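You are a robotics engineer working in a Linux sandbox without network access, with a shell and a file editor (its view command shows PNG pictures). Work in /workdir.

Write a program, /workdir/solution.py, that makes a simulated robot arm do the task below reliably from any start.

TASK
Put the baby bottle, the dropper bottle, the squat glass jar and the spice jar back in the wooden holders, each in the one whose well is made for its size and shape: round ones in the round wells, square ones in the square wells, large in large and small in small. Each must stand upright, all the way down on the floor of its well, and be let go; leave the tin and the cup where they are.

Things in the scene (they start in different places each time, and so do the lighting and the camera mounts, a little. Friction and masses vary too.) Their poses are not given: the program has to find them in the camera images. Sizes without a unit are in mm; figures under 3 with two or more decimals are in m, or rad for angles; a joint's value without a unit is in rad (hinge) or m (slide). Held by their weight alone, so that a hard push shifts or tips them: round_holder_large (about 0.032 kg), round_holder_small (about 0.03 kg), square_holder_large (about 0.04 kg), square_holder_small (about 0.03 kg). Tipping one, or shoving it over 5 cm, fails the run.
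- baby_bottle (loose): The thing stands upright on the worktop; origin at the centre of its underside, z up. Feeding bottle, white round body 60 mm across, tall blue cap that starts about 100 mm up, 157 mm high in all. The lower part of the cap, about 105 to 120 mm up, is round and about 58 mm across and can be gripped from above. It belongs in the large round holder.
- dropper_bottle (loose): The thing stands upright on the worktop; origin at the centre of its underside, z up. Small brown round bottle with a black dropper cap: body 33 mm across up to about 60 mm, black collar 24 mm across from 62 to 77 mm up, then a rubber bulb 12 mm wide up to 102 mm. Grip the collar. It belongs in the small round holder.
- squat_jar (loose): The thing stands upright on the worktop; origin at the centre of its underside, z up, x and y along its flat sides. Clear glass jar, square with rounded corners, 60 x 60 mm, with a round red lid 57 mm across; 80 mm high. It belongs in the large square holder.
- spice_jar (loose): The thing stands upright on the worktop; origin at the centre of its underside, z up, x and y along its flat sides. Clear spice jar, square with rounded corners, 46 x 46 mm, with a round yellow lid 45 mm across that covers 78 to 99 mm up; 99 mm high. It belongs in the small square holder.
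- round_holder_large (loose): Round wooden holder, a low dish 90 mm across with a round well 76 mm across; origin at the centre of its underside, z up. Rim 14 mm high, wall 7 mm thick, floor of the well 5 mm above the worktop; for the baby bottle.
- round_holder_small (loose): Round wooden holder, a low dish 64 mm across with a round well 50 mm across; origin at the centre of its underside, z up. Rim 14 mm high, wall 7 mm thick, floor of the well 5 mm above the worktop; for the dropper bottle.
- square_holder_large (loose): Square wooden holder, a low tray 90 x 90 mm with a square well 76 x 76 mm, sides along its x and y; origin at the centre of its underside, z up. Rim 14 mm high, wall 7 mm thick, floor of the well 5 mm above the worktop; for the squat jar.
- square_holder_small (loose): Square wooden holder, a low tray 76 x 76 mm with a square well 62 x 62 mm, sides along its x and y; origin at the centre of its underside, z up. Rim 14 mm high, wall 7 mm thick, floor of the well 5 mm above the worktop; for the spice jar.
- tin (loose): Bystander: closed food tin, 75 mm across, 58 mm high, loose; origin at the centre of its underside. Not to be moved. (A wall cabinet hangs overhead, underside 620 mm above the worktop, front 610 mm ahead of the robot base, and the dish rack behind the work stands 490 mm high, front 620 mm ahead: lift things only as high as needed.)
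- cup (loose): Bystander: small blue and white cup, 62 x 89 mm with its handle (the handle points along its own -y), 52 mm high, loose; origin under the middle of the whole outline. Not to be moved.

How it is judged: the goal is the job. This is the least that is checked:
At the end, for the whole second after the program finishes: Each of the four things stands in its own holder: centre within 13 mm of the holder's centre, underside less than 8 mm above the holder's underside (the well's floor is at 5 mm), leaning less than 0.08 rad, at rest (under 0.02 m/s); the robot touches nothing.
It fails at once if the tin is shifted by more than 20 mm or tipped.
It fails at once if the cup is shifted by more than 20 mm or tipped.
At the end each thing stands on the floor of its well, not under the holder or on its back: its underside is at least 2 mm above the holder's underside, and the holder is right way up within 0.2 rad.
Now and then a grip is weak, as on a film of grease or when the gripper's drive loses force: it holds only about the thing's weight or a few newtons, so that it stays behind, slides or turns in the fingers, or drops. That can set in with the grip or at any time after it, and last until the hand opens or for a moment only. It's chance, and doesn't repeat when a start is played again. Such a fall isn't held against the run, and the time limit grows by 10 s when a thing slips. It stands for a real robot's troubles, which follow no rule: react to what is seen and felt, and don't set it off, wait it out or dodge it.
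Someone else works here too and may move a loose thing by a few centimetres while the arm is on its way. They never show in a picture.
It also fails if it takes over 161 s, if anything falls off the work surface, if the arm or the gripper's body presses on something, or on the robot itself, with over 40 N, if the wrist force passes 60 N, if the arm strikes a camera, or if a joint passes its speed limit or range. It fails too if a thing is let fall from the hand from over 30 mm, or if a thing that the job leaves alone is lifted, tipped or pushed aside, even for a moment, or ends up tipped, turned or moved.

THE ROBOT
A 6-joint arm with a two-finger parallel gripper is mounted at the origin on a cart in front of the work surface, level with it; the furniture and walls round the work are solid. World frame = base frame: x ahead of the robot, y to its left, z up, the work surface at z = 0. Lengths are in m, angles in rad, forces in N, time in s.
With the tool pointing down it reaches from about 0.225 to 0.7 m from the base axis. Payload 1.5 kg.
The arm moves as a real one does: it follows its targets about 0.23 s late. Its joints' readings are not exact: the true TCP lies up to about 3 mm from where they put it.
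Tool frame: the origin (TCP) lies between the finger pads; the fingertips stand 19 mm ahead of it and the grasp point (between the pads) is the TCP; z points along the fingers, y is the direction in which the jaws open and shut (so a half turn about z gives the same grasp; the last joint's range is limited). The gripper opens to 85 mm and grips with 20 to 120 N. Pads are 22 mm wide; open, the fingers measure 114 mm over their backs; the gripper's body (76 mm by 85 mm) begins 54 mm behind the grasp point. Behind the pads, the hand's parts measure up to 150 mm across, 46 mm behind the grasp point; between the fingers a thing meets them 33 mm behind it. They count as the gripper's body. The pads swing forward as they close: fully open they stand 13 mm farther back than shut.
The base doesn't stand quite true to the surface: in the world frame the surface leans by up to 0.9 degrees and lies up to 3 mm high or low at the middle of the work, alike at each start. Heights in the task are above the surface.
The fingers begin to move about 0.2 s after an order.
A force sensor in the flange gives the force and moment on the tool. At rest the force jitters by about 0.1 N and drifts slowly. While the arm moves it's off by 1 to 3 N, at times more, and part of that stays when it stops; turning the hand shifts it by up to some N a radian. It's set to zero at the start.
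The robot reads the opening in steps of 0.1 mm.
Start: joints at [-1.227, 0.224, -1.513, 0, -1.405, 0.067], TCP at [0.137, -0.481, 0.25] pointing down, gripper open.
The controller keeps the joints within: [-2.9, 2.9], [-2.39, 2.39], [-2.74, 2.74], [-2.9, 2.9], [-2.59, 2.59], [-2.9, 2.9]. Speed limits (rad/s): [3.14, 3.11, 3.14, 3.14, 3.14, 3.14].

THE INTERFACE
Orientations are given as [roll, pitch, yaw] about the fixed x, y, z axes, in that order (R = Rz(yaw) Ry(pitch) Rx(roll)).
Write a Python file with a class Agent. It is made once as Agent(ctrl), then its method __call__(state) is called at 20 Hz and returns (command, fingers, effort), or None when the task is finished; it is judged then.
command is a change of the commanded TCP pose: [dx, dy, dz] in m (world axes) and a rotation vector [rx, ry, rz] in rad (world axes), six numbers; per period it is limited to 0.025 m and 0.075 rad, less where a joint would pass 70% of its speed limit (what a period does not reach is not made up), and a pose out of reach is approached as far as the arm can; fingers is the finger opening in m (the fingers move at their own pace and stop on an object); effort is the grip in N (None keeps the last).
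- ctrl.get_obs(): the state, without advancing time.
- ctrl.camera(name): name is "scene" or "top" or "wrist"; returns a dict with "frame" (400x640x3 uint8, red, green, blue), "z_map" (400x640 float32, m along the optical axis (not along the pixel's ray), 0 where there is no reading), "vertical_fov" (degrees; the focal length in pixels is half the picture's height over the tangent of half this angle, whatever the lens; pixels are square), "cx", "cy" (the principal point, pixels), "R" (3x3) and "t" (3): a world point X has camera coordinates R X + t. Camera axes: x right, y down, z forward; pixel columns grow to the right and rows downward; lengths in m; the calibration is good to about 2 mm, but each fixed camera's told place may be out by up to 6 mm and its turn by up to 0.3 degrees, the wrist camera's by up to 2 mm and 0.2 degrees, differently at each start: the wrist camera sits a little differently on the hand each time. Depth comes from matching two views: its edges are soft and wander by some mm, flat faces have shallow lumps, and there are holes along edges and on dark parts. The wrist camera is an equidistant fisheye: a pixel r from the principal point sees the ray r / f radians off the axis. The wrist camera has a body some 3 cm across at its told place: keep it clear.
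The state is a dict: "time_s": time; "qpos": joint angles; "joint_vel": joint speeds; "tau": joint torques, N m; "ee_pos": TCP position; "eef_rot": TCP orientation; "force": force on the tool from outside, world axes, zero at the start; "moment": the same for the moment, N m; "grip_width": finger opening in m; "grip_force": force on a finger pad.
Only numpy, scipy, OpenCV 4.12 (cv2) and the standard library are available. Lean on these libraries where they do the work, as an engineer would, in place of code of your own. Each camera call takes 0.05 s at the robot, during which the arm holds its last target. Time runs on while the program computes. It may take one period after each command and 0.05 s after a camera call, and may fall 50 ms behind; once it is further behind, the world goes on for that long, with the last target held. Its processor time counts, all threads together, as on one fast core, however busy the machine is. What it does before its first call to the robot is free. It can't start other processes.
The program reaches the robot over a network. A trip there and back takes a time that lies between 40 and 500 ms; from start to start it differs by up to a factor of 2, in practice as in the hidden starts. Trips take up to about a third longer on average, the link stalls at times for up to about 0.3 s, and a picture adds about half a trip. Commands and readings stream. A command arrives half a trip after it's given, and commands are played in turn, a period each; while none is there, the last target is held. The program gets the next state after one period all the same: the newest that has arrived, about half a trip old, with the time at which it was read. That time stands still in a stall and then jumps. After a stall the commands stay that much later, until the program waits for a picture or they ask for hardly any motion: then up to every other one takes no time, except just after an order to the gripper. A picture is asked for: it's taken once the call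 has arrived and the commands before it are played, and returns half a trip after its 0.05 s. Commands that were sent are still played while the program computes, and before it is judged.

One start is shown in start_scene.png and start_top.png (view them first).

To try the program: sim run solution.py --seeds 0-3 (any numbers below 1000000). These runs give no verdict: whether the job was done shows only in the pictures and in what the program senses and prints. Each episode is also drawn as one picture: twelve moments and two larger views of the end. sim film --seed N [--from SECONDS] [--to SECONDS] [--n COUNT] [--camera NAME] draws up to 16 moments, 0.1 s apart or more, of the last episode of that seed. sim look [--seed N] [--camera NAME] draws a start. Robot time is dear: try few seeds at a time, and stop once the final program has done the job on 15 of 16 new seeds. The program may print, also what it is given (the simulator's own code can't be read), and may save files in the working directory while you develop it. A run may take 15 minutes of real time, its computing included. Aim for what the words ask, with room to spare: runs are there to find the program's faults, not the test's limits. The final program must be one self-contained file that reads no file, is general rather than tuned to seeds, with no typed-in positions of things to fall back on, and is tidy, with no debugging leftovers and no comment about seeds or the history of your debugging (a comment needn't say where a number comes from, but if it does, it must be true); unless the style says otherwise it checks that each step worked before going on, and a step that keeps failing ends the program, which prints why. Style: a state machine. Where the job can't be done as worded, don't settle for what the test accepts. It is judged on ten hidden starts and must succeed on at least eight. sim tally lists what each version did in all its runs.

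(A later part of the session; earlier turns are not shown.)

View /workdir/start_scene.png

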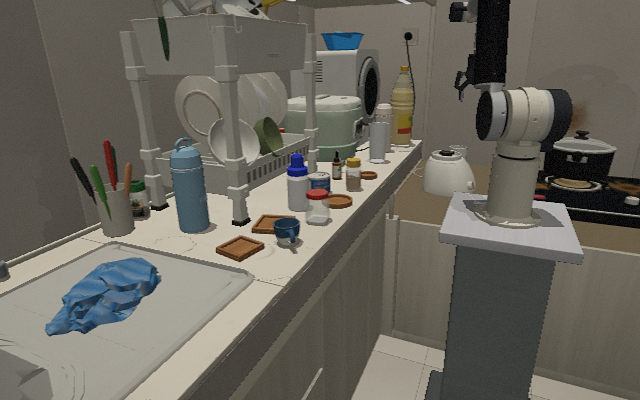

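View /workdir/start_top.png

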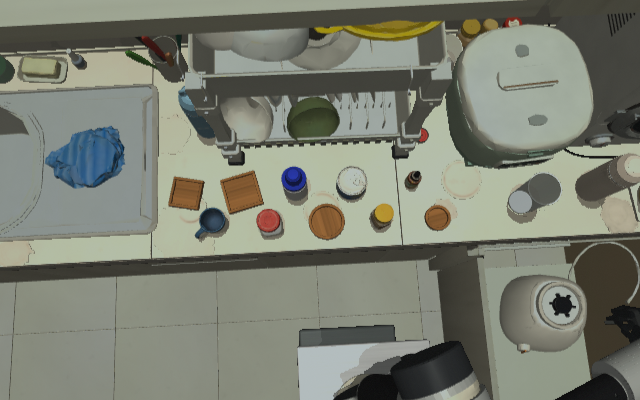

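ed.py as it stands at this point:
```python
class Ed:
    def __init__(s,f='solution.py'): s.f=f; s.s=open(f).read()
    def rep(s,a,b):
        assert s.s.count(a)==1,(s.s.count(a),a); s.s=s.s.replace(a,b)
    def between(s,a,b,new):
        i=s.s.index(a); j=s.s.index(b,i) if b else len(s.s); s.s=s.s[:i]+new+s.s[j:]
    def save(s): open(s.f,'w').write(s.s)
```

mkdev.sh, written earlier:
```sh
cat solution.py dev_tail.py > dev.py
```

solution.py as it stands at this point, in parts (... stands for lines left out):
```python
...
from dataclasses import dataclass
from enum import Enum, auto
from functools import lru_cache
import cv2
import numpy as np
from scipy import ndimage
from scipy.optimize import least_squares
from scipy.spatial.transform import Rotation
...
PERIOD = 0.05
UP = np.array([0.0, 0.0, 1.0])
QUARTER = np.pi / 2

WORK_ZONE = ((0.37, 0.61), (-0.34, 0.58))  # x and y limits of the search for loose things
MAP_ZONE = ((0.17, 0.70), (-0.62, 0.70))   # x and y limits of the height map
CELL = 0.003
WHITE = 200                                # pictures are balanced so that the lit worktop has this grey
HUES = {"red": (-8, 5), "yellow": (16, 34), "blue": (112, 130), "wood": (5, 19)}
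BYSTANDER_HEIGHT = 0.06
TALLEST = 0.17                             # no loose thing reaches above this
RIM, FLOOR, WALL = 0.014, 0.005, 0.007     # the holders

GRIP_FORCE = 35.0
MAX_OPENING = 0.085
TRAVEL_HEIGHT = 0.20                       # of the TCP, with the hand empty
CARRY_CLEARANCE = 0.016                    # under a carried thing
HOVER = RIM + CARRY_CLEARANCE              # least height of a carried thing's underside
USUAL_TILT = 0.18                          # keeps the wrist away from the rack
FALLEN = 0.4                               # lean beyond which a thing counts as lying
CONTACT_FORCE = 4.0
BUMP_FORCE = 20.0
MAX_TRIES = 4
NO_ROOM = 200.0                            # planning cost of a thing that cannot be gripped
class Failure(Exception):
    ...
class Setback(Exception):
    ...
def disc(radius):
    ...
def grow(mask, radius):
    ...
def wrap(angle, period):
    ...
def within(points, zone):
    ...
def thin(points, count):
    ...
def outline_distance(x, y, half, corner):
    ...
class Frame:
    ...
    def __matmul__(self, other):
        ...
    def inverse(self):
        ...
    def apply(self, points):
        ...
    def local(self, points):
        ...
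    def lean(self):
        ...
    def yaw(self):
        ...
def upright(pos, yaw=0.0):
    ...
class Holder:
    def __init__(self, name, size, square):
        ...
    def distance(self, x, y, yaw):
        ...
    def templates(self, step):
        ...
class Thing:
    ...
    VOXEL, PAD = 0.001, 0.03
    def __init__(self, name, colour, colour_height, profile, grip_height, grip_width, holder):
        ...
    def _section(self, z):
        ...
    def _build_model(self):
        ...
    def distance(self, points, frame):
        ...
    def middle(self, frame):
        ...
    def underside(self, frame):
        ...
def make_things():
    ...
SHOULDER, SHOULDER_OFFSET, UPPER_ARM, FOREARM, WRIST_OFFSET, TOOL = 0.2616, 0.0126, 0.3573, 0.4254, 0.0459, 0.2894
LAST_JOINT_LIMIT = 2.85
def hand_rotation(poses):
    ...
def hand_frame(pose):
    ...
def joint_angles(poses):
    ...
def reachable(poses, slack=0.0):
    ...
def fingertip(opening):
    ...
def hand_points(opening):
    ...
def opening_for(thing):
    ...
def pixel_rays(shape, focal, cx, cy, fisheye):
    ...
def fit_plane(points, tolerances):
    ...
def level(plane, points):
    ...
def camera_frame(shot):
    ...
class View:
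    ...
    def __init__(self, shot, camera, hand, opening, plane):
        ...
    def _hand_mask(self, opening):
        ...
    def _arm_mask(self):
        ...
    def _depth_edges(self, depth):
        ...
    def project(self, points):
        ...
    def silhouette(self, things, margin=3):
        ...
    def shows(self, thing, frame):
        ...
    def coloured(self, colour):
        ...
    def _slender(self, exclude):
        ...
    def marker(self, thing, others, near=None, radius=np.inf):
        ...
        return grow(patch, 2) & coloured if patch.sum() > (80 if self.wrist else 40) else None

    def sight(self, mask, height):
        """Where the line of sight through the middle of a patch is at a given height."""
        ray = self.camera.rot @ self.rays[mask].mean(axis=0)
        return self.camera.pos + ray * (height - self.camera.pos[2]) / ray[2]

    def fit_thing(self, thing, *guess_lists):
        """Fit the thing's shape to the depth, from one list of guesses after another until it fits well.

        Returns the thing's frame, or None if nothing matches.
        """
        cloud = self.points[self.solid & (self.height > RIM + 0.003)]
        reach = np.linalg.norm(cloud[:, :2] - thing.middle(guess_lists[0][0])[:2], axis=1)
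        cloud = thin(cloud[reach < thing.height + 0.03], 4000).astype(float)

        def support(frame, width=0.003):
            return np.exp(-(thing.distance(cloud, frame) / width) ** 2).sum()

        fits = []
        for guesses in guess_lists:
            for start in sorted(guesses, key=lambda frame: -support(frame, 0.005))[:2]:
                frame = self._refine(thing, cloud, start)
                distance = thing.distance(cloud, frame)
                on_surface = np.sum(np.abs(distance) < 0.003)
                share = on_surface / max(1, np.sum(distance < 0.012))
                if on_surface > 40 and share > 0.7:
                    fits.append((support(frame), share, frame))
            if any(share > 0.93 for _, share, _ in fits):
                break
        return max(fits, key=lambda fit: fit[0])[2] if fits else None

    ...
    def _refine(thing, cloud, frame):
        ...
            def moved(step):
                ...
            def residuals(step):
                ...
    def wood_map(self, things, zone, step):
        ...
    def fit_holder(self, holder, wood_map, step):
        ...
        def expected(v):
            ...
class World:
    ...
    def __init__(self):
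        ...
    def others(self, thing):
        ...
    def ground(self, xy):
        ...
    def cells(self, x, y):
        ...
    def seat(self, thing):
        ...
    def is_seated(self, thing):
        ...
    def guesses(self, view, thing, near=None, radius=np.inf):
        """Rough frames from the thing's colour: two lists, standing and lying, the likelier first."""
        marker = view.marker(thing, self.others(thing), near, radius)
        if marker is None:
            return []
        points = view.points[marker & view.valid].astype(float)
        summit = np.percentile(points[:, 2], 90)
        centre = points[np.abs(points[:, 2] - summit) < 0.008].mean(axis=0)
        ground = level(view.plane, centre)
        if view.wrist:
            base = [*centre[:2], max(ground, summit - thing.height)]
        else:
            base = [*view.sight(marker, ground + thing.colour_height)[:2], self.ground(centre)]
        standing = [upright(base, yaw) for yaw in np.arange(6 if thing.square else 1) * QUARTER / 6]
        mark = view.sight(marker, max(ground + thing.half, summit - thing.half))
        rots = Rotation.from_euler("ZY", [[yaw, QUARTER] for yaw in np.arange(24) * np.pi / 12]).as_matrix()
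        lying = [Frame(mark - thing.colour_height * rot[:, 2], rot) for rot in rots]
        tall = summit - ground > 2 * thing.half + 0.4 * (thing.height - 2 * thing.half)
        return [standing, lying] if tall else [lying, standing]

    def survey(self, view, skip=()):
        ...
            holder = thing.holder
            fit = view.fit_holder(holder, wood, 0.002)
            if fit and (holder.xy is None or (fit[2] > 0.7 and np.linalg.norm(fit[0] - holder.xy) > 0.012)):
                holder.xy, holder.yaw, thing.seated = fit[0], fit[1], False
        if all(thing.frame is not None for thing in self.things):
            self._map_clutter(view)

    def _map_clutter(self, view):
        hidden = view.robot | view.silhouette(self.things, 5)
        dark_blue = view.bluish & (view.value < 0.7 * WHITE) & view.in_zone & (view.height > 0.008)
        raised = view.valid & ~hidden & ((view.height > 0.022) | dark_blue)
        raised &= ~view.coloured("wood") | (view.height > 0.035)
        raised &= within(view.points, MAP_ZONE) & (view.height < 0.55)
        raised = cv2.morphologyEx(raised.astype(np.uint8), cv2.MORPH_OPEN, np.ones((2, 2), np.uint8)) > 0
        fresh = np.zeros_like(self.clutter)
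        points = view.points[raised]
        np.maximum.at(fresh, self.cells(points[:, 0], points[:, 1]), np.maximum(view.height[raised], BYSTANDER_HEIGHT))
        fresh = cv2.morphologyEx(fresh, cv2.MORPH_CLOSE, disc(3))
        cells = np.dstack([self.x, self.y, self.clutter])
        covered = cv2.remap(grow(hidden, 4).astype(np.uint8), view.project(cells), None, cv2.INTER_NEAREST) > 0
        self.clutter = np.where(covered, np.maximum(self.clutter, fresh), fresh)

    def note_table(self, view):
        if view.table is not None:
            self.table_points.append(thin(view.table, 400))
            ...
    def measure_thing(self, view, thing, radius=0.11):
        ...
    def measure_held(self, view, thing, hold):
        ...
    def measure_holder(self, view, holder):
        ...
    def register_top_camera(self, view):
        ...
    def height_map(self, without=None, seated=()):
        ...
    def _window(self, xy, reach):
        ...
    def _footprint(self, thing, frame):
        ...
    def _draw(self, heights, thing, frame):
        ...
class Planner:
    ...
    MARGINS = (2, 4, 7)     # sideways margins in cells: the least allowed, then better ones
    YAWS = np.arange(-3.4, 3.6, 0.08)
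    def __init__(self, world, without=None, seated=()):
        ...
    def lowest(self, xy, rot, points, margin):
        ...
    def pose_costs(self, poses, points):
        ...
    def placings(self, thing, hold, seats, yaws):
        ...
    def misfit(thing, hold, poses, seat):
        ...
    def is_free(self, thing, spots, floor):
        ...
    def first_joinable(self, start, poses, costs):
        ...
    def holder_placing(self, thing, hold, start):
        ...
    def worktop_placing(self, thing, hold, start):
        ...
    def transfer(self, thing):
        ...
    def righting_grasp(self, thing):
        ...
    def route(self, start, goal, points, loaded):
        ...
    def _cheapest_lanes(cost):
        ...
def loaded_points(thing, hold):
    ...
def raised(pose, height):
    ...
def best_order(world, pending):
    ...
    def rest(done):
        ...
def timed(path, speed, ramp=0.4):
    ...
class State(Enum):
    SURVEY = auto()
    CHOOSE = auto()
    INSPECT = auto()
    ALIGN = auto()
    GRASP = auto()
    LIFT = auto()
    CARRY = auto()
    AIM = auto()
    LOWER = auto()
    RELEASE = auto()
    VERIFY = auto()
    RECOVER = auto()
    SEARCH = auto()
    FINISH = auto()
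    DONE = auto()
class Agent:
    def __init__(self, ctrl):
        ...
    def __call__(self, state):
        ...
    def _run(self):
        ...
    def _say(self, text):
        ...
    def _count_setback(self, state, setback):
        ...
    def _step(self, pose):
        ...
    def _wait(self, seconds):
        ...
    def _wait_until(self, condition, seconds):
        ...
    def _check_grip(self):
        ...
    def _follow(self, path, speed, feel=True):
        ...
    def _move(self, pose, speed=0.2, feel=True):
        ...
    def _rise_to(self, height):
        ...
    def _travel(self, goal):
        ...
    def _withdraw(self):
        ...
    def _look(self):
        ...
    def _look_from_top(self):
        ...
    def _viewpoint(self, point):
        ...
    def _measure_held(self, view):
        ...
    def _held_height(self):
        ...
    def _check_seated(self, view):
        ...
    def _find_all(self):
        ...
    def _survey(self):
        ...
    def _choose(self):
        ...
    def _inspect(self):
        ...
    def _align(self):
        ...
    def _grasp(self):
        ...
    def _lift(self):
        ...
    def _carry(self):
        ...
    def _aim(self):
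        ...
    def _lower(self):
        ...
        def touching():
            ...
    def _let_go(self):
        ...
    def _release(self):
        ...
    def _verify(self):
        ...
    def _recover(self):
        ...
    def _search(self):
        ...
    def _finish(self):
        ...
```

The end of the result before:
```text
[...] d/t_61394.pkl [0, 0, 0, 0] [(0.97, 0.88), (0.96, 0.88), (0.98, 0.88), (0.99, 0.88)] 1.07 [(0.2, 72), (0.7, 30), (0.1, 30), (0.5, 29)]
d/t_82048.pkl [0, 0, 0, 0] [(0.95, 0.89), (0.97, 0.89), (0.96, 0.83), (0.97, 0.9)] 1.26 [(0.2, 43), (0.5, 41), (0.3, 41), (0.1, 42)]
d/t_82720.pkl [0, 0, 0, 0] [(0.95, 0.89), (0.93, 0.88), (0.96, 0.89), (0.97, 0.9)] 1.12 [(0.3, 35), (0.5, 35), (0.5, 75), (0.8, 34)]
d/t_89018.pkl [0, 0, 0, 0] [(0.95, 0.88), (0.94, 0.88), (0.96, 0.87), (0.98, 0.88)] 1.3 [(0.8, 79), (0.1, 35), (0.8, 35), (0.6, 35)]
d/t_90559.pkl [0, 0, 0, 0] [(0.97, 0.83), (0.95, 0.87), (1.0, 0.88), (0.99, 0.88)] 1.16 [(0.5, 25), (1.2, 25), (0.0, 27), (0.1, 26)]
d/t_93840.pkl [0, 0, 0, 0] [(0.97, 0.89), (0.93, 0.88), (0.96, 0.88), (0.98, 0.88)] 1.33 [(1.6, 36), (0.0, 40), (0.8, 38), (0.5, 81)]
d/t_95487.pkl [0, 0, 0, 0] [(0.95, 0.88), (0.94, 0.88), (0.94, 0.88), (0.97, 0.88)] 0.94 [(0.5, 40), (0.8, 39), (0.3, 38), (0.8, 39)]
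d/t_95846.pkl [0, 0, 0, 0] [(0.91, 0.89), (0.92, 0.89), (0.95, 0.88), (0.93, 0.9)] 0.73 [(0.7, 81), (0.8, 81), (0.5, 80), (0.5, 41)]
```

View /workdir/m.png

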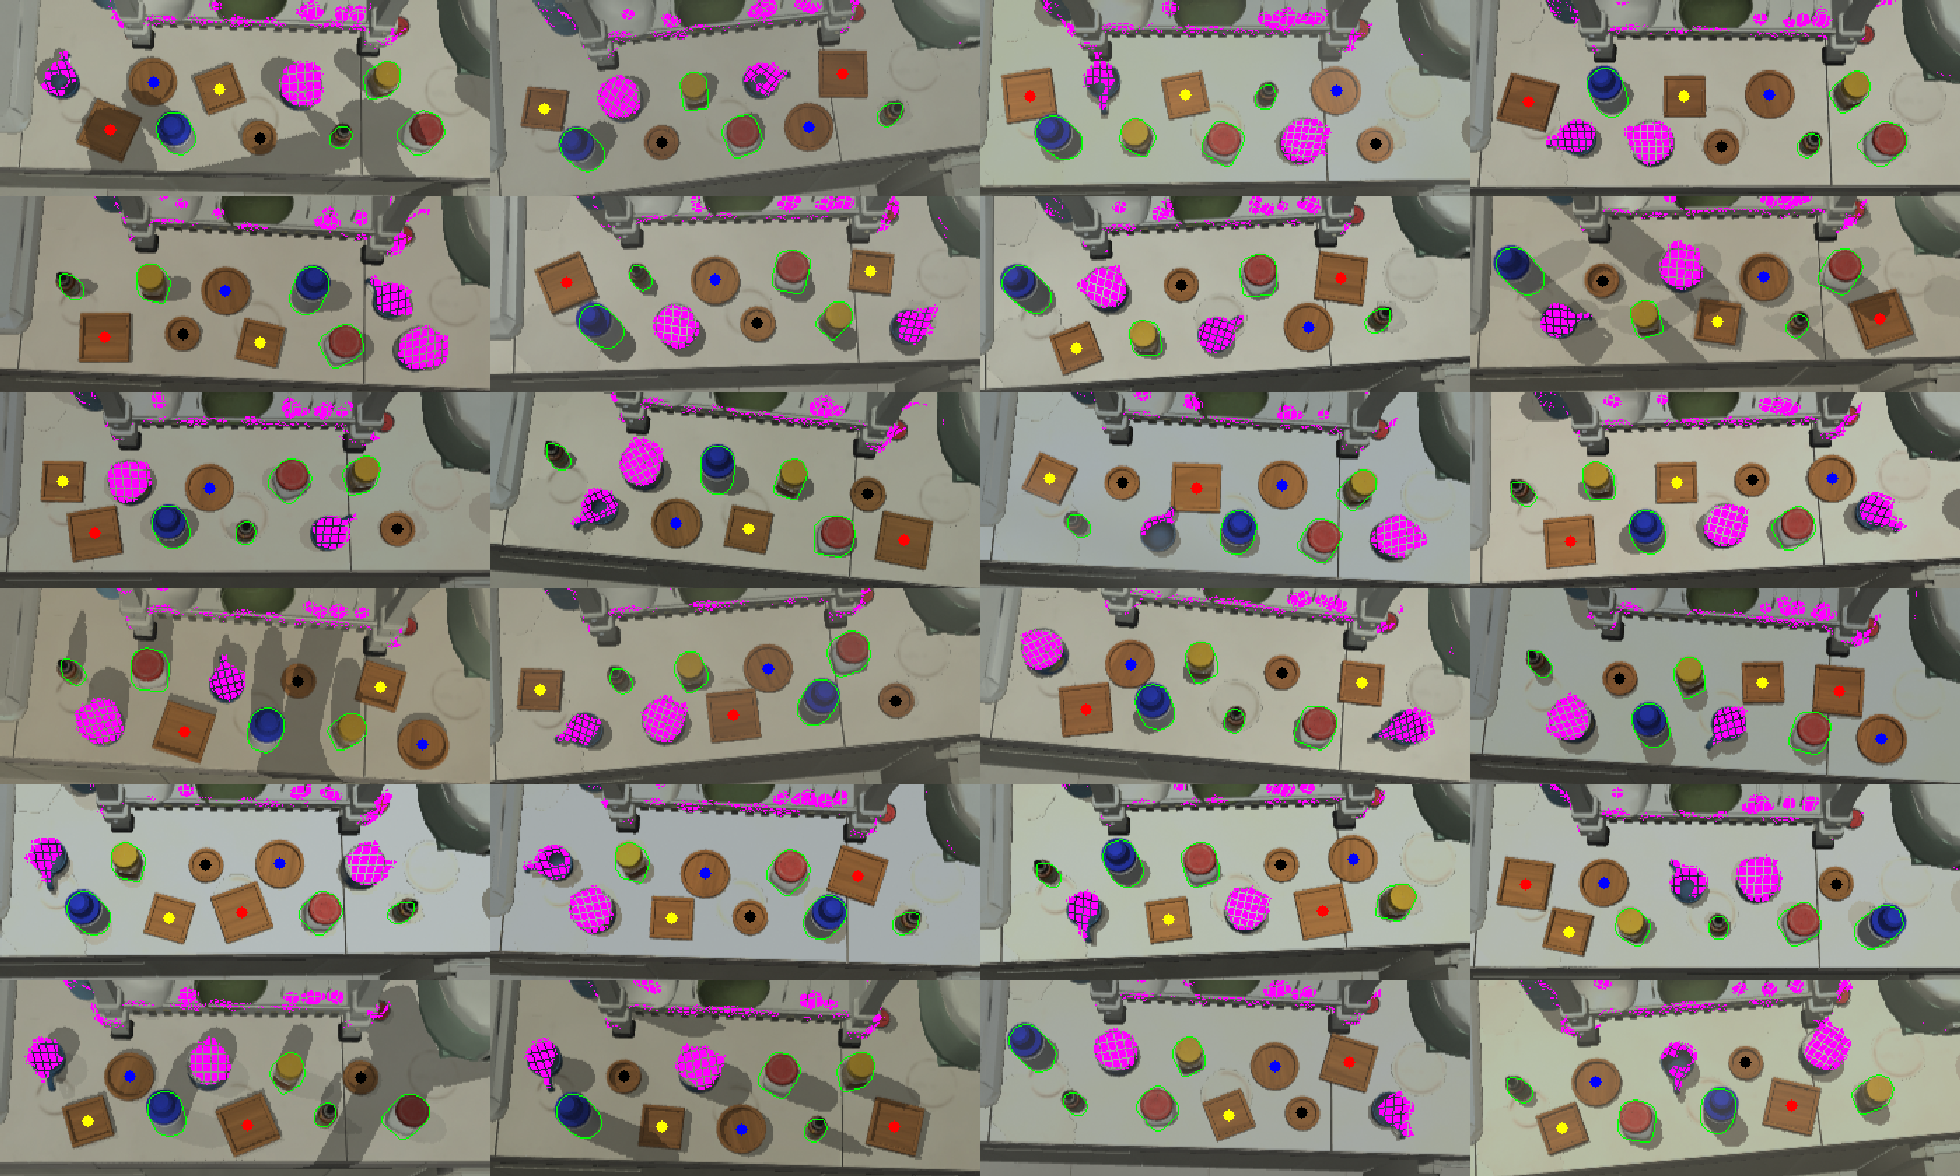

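```bash
cd /workdir; python3 - <<'E'
from ed import Ed
e=Ed()
e.between('    def _map_clutter','        fresh = cv2.morph','''    def _map_clutter(self, view):
        """Map the furniture and the tin by their depth, and the thin-walled cup by its colour."""
        hidden = view.robot | view.silhouette(self.things, 5)
        raised = view.valid & ~hidden & within(view.points, MAP_ZONE) & (view.height > 0.022) & (view.height < 0.55)
        raised &= ~view.coloured("wood") | (view.height > 0.035)
        raised = cv2.morphologyEx(raised.astype(np.uint8), cv2.MORPH_OPEN, np.ones((2, 2), np.uint8)) > 0
        cup = view.coloured("navy") & ~hidden & (view.value < 0.75 * WHITE)
        cup &= grow(cup & raised & view.in_zone & (view.height < BYSTANDER_HEIGHT), 20)
        cup = cv2.morphologyEx(cup.astype(np.uint8), cv2.MORPH_OPEN, disc(1)) > 0
        fresh = np.zeros_like(self.clutter)
        fresh[self.cells(*view.sight(view.rays[cup], self.plane[2] + 0.04)[:, :2].T)] = BYSTANDER_HEIGHT
        np.maximum.at(fresh, self.cells(*view.points[raised][:, :2].T), np.maximum(view.height[raised], BYSTANDER_HEIGHT))
''')
e.between('    def sight','    def fit_thing','''    def sight(self, rays, height):
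        """Where lines of sight, given in the camera's frame, are at a given height."""
        rays = rays @ self.camera.rot.T
        return self.camera.pos + rays * (height - self.camera.pos[2]) / rays[..., 2:]

''')
e.rep('view.sight(marker, ground','view.sight(ray, ground')
e.rep('view.sight(marker, max','view.sight(ray, max')
e.rep('''        summit = np.percentile(points[:, 2], 90)
''','''        ray = view.rays[marker].mean(axis=0)
        summit = np.percentile(points[:, 2], 90)
''')
e.rep('"blue": (112, 130),','"blue": (112, 130), "navy": (92, 130),')
e.rep('0.4 * (thing.height - 2','0.25 * (thing.height - 2')
e.save()
E
OMP_NUM_THREADS=1 python3 off.py | cut -c 1-30 | xargs;  sh mkdev.sh; sim run dev.py --seeds 2,4,5,6
```

View /workdir/m.png

```text
d/t_04345.pkl [0, 0, 0, 0] [(0 d/t_05331.pkl [0, 0, 0, 0] [(0 d/t_07102.pkl [0, 0, 0, 0] [(0 d/t_17590.pkl [0, 0, 0, 0] [(0 d/t_19311.pkl [0, 0, 0, 0] [(0 d/t_22788.pkl [0, 0, 0, 0] [(0 d/t_22997.pkl [0, 0, 0, 0] [(0 d/t_24755.pkl [0, 0, 0, 0] [(0 d/t_25548.pkl [0, 0, 0, 0] [(0 d/t_34652.pkl [0, 0, 0, 0] [(0 d/t_34756.pkl [0, 0, 0, 0] [(0 d/t_39467.pkl [0, 0, 0, 0] [(0 d/t_46901.pkl [0, 0, 0, 0] [(0 d/t_51806.pkl [0, 0, 0, 0] [(0 d/t_56497.pkl [0, 0, 0, 0] [(0 d/t_58963.pkl [0, 0, 0, 0] [(0 d/t_61394.pkl [0, 0, 0, 0] [(0 d/t_82048.pkl [0, 0, 0, 0] [(0 d/t_82720.pkl [0, 0, 0, 0] [(0 d/t_89018.pkl [0, 0, 0, 0] [(0 d/t_90559.pkl [0, 0, 0, 0] [(0 d/t_93840.pkl [0, 0, 0, 0] [(0 d/t_95487.pkl [0, 0, 0, 0] [(0 d/t_95846.pkl [0, 0, 0, 0] [(0
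seed 2: ran (68.58 s, 1.28 s of it while the program computed)
  peaks (forces smoothed over 0.04 s; joint_speed as a share of its limit): {'wrist_N': 22.22, 'joint_speed': 0.46}; upsets: ['baby_bottle was moved 19 mm at 3.6 s']
  printed:
        SURVE 0.0 CHOOS 0.6 INSPE 1.2 ([465.  63.   5.] l0.01 y-0.00) ALIGN 4.0 ([465.  64.   5.] l0.01 y0.00) GRASP 5.4 (h[ 21.1  -0.  112. ] a[-0.18  0.  ] y0.00 w55.5) LIFT 7.5 (h[ 21.5  -0.7 113.2] a[-0.19  0.  ] y0.00 w55.3) CARRY 8.9 AIM 9.8 (h[ 21.4  -0.4 113.2] a[-0.19  0.  ] y0.00 w55.3) LOWER 12.0 (dz-0.5 f4.6 hy-0.00 pose[-2.6   0.19]) RELEA 14.8 VERIF 16.2
    [ 16.8 s] the baby bottle stands in the large round holder, 0.2 mm off centre
        ([541.   8.   9.] l0.01 y0.00) CHOOS 16.8 INSPE 16.8 ([455. -67.   5.] l0.01 y-0.39) ALIGN 18.3 ([456. -67.   5.] l0.00 y-0.46) GRASP 20.3 (h[14.4 -0.3 78.7] a[-0.18  0.  ] y-0.46 w55.2) LIFT 22.5 (h[14.8 -0.6 79.9] a[-0.18  0.01] y-0.42 w55.2) CARRY 23.9 AIM 26.8 (h[14.7 -0.8 79.9] a[-0.18  0.01] y0.30 w55.2) LOWER 29.1 (dz-0.5 f7.2 hy0.30 pose[-2.04  0.18]) RELEA 32.0 VERIF 33.2
    [ 33.9 s] the squat jar stands in the large square holder, 1.0 mm off centre
        ([545. 423.   7.] l0.00 y0.23) CHOOS 33.9 INSPE 34.0 ([460. 354.   3.] l0.02 y-0.00) ALIGN 35.4 ([460. 354.   2.] l0.01 y-0.00) GRASP 37.4 (h[15.7  0.8 81.5] a[-0.19 -0.01] y-0.00 w21.8) LIFT 39.6 (h[15.7  0.6 82.3] a[-0.19 -0.01] y-0.00 w21.8) CARRY 41.1 AIM 42.1 (h[15.7  1.1 82.3] a[-0.19 -0.02] y0.00 w21.8) LOWER 44.5 (dz-2.0 f8.8 hy-0.00 pose[-2.12  0.19]) RELEA 47.7 VERIF 49.0
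    [ 49.7 s] the dropper bottle stands in the small round holder, 0.7 mm off centre
        ([452. 214.   9.] l0.02 y-0.00) CHOOS 49.7 INSPE 49.7 ([537. 134.   3.] l0.02 y0.15) ALIGN 51.1 ([538. 133.   3.] l0.01 y0.15) GRASP 53.1 (h[16.3  0.1 94.6] a[-0.17 -0.  ] y0.15 w44.1) LIFT 55.2 (h[16.  -0.5 95.7] a[-0.17 -0.  ] y0.14 w44.1) CARRY 56.5 AIM 57.7 (h[16.  -0.3 95.6] a[-0.17 -0.  ] y-0.08 w44.1) LOWER 59.9 (dz1.0 f5.9 hy-0.08 pose[-2.27  0.17]) RELEA 62.3 VERIF 63.5
    [ 64.1 s] the spice jar stands in the small square holder, 0.7 mm off centre
        ([546. 287.   9.] l0.01 y-0.11) CHOOS 64.1 FINIS 64.2
    [ 67.2 s] all four stand in their holders
    key 10971 top_shift [-0.0023 -0.0046  0.    ]
seed 4: ran (73.12 s, 1.14 s of it while the program computed)
  peaks (forces smoothed over 0.04 s; joint_speed as a share of its limit): {'wrist_N': 15.7, 'joint_speed': 0.48}
  printed:
        SURVE 0.0 CHOOS 0.5 INSPE 1.1 ([ 545. -133.    5.] l0.00 y-0.06) ALIGN 3.6 ([ 545. -133.    4.] l0.01 y-0.05) GRASP 5.7 (h[14.8 -0.5 78.6] a[-0.18  0.01] y-0.05 w55.2) LIFT 7.8 (h[14.5  0.2 80.2] a[-0.17 -0.  ] y-0.05 w55.1) CARRY 9.2 AIM 10.2 (h[14.6  0.3 80.2] a[-0.18 -0.  ] y0.12 w55.1) LOWER 12.4 (dz-0.5 f4.9 hy0.12 pose[-2.69  0.18]) RELEA 15.0 VERIF 16.2
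    [ 16.8 s] the squat jar stands in the large square holder, 1.3 mm off centre
        ([ 458. -215.   13.] l0.00 y0.08) CHOOS 16.8 INSPE 16.9 ([543.  -2.   4.] l0.02 y-0.24) ALIGN 18.5 ([544.  -2.   4.] l0.01 y-0.16) GRASP 20.4 (h[16.4 -0.3 94.6] a[-0.17  0.  ] y-0.16 w44.1) LIFT 22.6 (h[16.7 -0.1 95.9] a[-0.17 -0.  ] y-0.18 w44.1) CARRY 24.0 AIM 27.0 (h[16.6 -0.6 96. ] a[-0.17  0.  ] y0.34 w44.1) LOWER 29.2 (dz-0.5 f4.0 hy0.34 pose[-2.05  0.17]) RELEA 32.3 VERIF 33.5
    [ 34.3 s] the spice jar stands in the small square holder, 0.3 mm off centre
        ([543. 422.   8.] l0.01 y0.40) CHOOS 34.3 INSPE 34.4 ([452. -75.   6.] l0.00 y-0.00) ALIGN 37.0 ([454. -77.   6.] l0.02 y0.00) GRASP 39.2 (h[15.1 -1.7 81.6] a[-0.18  0.02] y0.00 w21.7) LIFT 41.5 (h[16.2  0.1 83.2] a[-0.19 -0.01] y-0.00 w21.7) CARRY 42.9 AIM 44.7 (h[16.2  0.4 83.1] a[-0.19 -0.02] y-0.00 w21.7) LOWER 46.9 (dz-3.5 f12.0 hy0.00 pose[-2.28  0.19]) RELEA 51.1 VERIF 52.4
    [ 53.1 s] the dropper bottle stands in the small round holder, 0.9 mm off centre
        ([452. 214.   8.] l0.00 y-0.00) CHOOS 53.1 INSPE 53.1 ([550. 279.   3.] l0.01 y-0.00) ALIGN 54.4 ([550. 279.   3.] l0.01 y0.00) GRASP 55.9 (h[ 21.1  -0.5 112. ] a[-0.19  0.  ] y0.00 w56.0) LIFT 58.5 (h[ 21.5  -0.3 113.9] a[-0.19 -0.  ] y0.00 w55.9) CARRY 59.9 AIM 61.7 (h[ 21.7  -0.  113.7] a[-0.19 -0.01] y0.00 w55.9) LOWER 63.9 (dz-2.0 f6.2 hy0.00 pose[-2.28  0.19]) RELEA 67.3 VERIF 68.7
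    [ 69.4 s] the baby bottle stands in the large round holder, 0.8 mm off centre
        ([459.  68.  10.] l0.01 y-0.00) CHOOS 69.4 FINIS 69.4
    [ 71.7 s] all four stand in their holders
    key 01427 top_shift [ 0.0091 -0.0062  0.    ]
seed 5: ran (68.38 s, 1.23 s of it while the program computed)
  peaks (forces smoothed over 0.04 s; joint_speed as a share of its limit): {'wrist_N': 21.7, 'joint_speed': 0.48}
  printed:
        SURVE 0.0 CHOOS 0.6 INSPE 1.2 ([ 454. -208.    5.] l0.01 y-0.00) ALIGN 3.6 ([ 454. -207.    5.] l0.01 y-0.00) GRASP 5.0 (h[ 21.5  -0.7 112. ] a[-0.19  0.01] y-0.00 w55.3) LIFT 7.2 (h[ 21.8  -0.4 112.7] a[-0.19  0.01] y-0.00 w55.2) CARRY 8.5 AIM 10.1 (h[ 23.  -10.9 115.1] a[-0.19  0.11] y0.00 w54.3) LOWER 12.4 (dz1.0 f8.6 hy0.00 pose[-2.68  0.19]) RELEA 14.3 VERIF 15.7
    [ 16.3 s] the baby bottle stands in the large round holder, 0.4 mm off centre
        ([545.   6.   7.] l0.01 y-0.00) CHOOS 16.3 INSPE 16.3 ([543. 278.  -1.] l0.01 y-0.31) ALIGN 18.0 ([543. 278.  -0.] l0.01 y-0.30) GRASP 20.0 (h[14.6 -0.3 78.6] a[-0.18  0.  ] y-0.30 w55.2) LIFT 22.1 (h[14.6 -0.6 79.7] a[-0.18 -0.  ] y-0.33 w55.2) CARRY 23.5 AIM 24.6 (h[14.6 -0.8 79.7] a[-0.18  0.  ] y-0.40 w55.2) LOWER 26.9 (dz1.0 f6.1 hy-0.40 pose[-2.36  0.18]) RELEA 29.4 VERIF 30.5
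    [ 31.2 s] the squat jar stands in the large square holder, 0.1 mm off centre
        ([548. 128.   8.] l0.00 y-0.38) CHOOS 31.2 INSPE 31.3 ([443.  81.   3.] l0.03 y0.39) ALIGN 32.8 ([442.  81.   3.] l0.03 y0.40) GRASP 34.8 (h[17.9  2.3 94.3] a[-0.19 -0.02] y0.40 w44.2) LIFT 36.9 (h[17.6  3.1 95.1] a[-0.18 -0.03] y0.38 w44.2) CARRY 38.3 AIM 40.5 (h[17.8  3.  95.1] a[-0.18 -0.03] y-0.14 w44.2) LOWER 42.7 (dz1.0 f5.1 hy-0.14 pose[-1.48  0.19]) RELEA 44.8 VERIF 46.1
    [ 46.7 s] the spice jar stands in the small square holder, 0.2 mm off centre
        ([451. 348.   8.] l0.04 y-0.15) CHOOS 46.7 INSPE 46.9 ([548. 415.  -1.] l0.01 y0.00) ALIGN 48.7 ([547. 414.  -1.] l0.02 y-0.00) GRASP 50.6 (h[16.9 -0.  81.3] a[-0.2  0. ] y-0.00 w22.0) LIFT 52.9 (h[16.2  0.6 82.2] a[-0.19 -0.01] y-0.00 w22.0) CARRY 54.5 AIM 57.7 (h[16.1  0.3 82.1] a[-0.19 -0.01] y-0.00 w22.0) LOWER 59.9 (dz-2.0 f13.9 hy0.00 pose[-2.12  0.19]) RELEA 63.0 VERIF 64.3
    [ 65.0 s] the dropper bottle stands in the small round holder, 1.2 mm off centre
        ([443. -76.   8.] l0.03 y-0.00) CHOOS 65.0 FINIS 65.0
    [ 67.0 s] all four stand in their holders
    key 24079 top_shift [ 0.0041 -0.0092  0.    ]
seed 6: ran (73.09 s, 1.07 s of it while the program computed)
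  peaks (forces smoothed over 0.04 s; joint_speed as a share of its limit): {'wrist_N': 16.67, 'joint_speed': 0.43}
  printed:
        SURVE 0.0 CHOOS 0.5 INSPE 0.9 ([546.  -0.   6.] l0.02 y0.43) ALIGN 3.7 ([547.  -1.   5.] l0.01 y0.45) GRASP 6.0 (h[15.1 -0.1 78.6] a[-0.19  0.  ] y0.45 w55.1) LIFT 8.1 (h[15.2 -0.1 80. ] a[-0.18  0.  ] y0.43 w55.1) CARRY 9.5 AIM 12.0 (h[15.3  0.  80. ] a[-0.18  0.  ] y-0.14 w55.1) LOWER 14.3 (dz-0.5 f4.6 hy-0.14 pose[-1.75  0.18]) RELEA 17.8 VERIF 19.0
    [ 19.6 s] the squat jar stands in the large square holder, 1.2 mm off centre
        ([552. 414.   9.] l0.01 y-0.11) CHOOS 19.6 INSPE 19.7 ([ 543. -150.    8.] l0.01 y-0.00) ALIGN 22.4 ([ 543. -151.    7.] l0.01 y-0.00) GRASP 23.9 (h[ 21.4  -0.8 112. ] a[-0.19  0.01] y-0.00 w55.1) LIFT 26.4 (h[ 21.5  -0.9 113.1] a[-0.19  0.01] y-0.00 w55.1) CARRY 27.8 AIM 28.7 (h[ 21.4  -0.8 113.2] a[-0.19  0.01] y0.00 w55.1) LOWER 31.0 (dz-2.0 f10.0 hy-0.00 pose[-2.68  0.19]) RELEA 34.3 VERIF 35.8
    [ 36.4 s] the baby bottle stands in the large round holder, 0.0 mm off centre
        ([ 451. -216.   14.] l0.01 y-0.00) CHOOS 36.4 INSPE 36.4 ([445. 220.   6.] l0.02 y0.25) ALIGN 38.7 ([444. 220.   6.] l0.01 y0.33) GRASP 40.8 (h[16.9  0.8 94.5] a[-0.18 -0.01] y0.33 w44.1) LIFT 42.9 (h[15.7  0.4 95.9] a[-0.16 -0.01] y0.29 w44.1) CARRY 44.3 AIM 45.3 (h[16.   0.4 95.8] a[-0.16 -0.01] y0.03 w44.1) LOWER 47.5 (dz-0.5 f7.4 hy0.03 pose[-2.31  0.16]) RELEA 50.4 VERIF 51.6
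    [ 52.4 s] the spice jar stands in the small square holder, 0.7 mm off centre
        ([542. 287.  11.] l0.01 y0.05) CHOOS 52.4 INSPE 52.4 ([444. 343.   5.] l0.03 y0.00) ALIGN 53.8 ([444. 343.   5.] l0.02 y-0.00) GRASP 55.8 (h[16.2  0.8 81.4] a[-0.2  -0.01] y-0.00 w21.6) LIFT 58.1 (h[16.1  1.1 82.9] a[-0.19 -0.02] y-0.00 w21.4) CARRY 59.5 AIM 61.0 (h[16.1  1.6 83. ] a[-0.19 -0.02] y0.00 w21.4) LOWER 63.3 (dz-2.0 f7.0 hy-0.00 pose[-2.12  0.19]) RELEA 66.9 VERIF 68.3
    [ 69.0 s] the dropper bottle stands in the small round holder, 1.5 mm off centre
        ([538. 137.  10.] l0.01 y-0.00) CHOOS 69.0 FINIS 69.1
    [ 71.7 s] all four stand in their holders
    key 22187 top_shift [ 0.0024 -0.002   0.    ]
seed 2 drawn, picture: /workdir/pics/film_35_2.png
seed 4 drawn, picture: /workdir/pics/film_35_4.png
seed 5 drawn, picture: /workdir/pics/film_35_5.png
seed 6 drawn, picture: /workdir/pics/film_35_6.png
4 run
```

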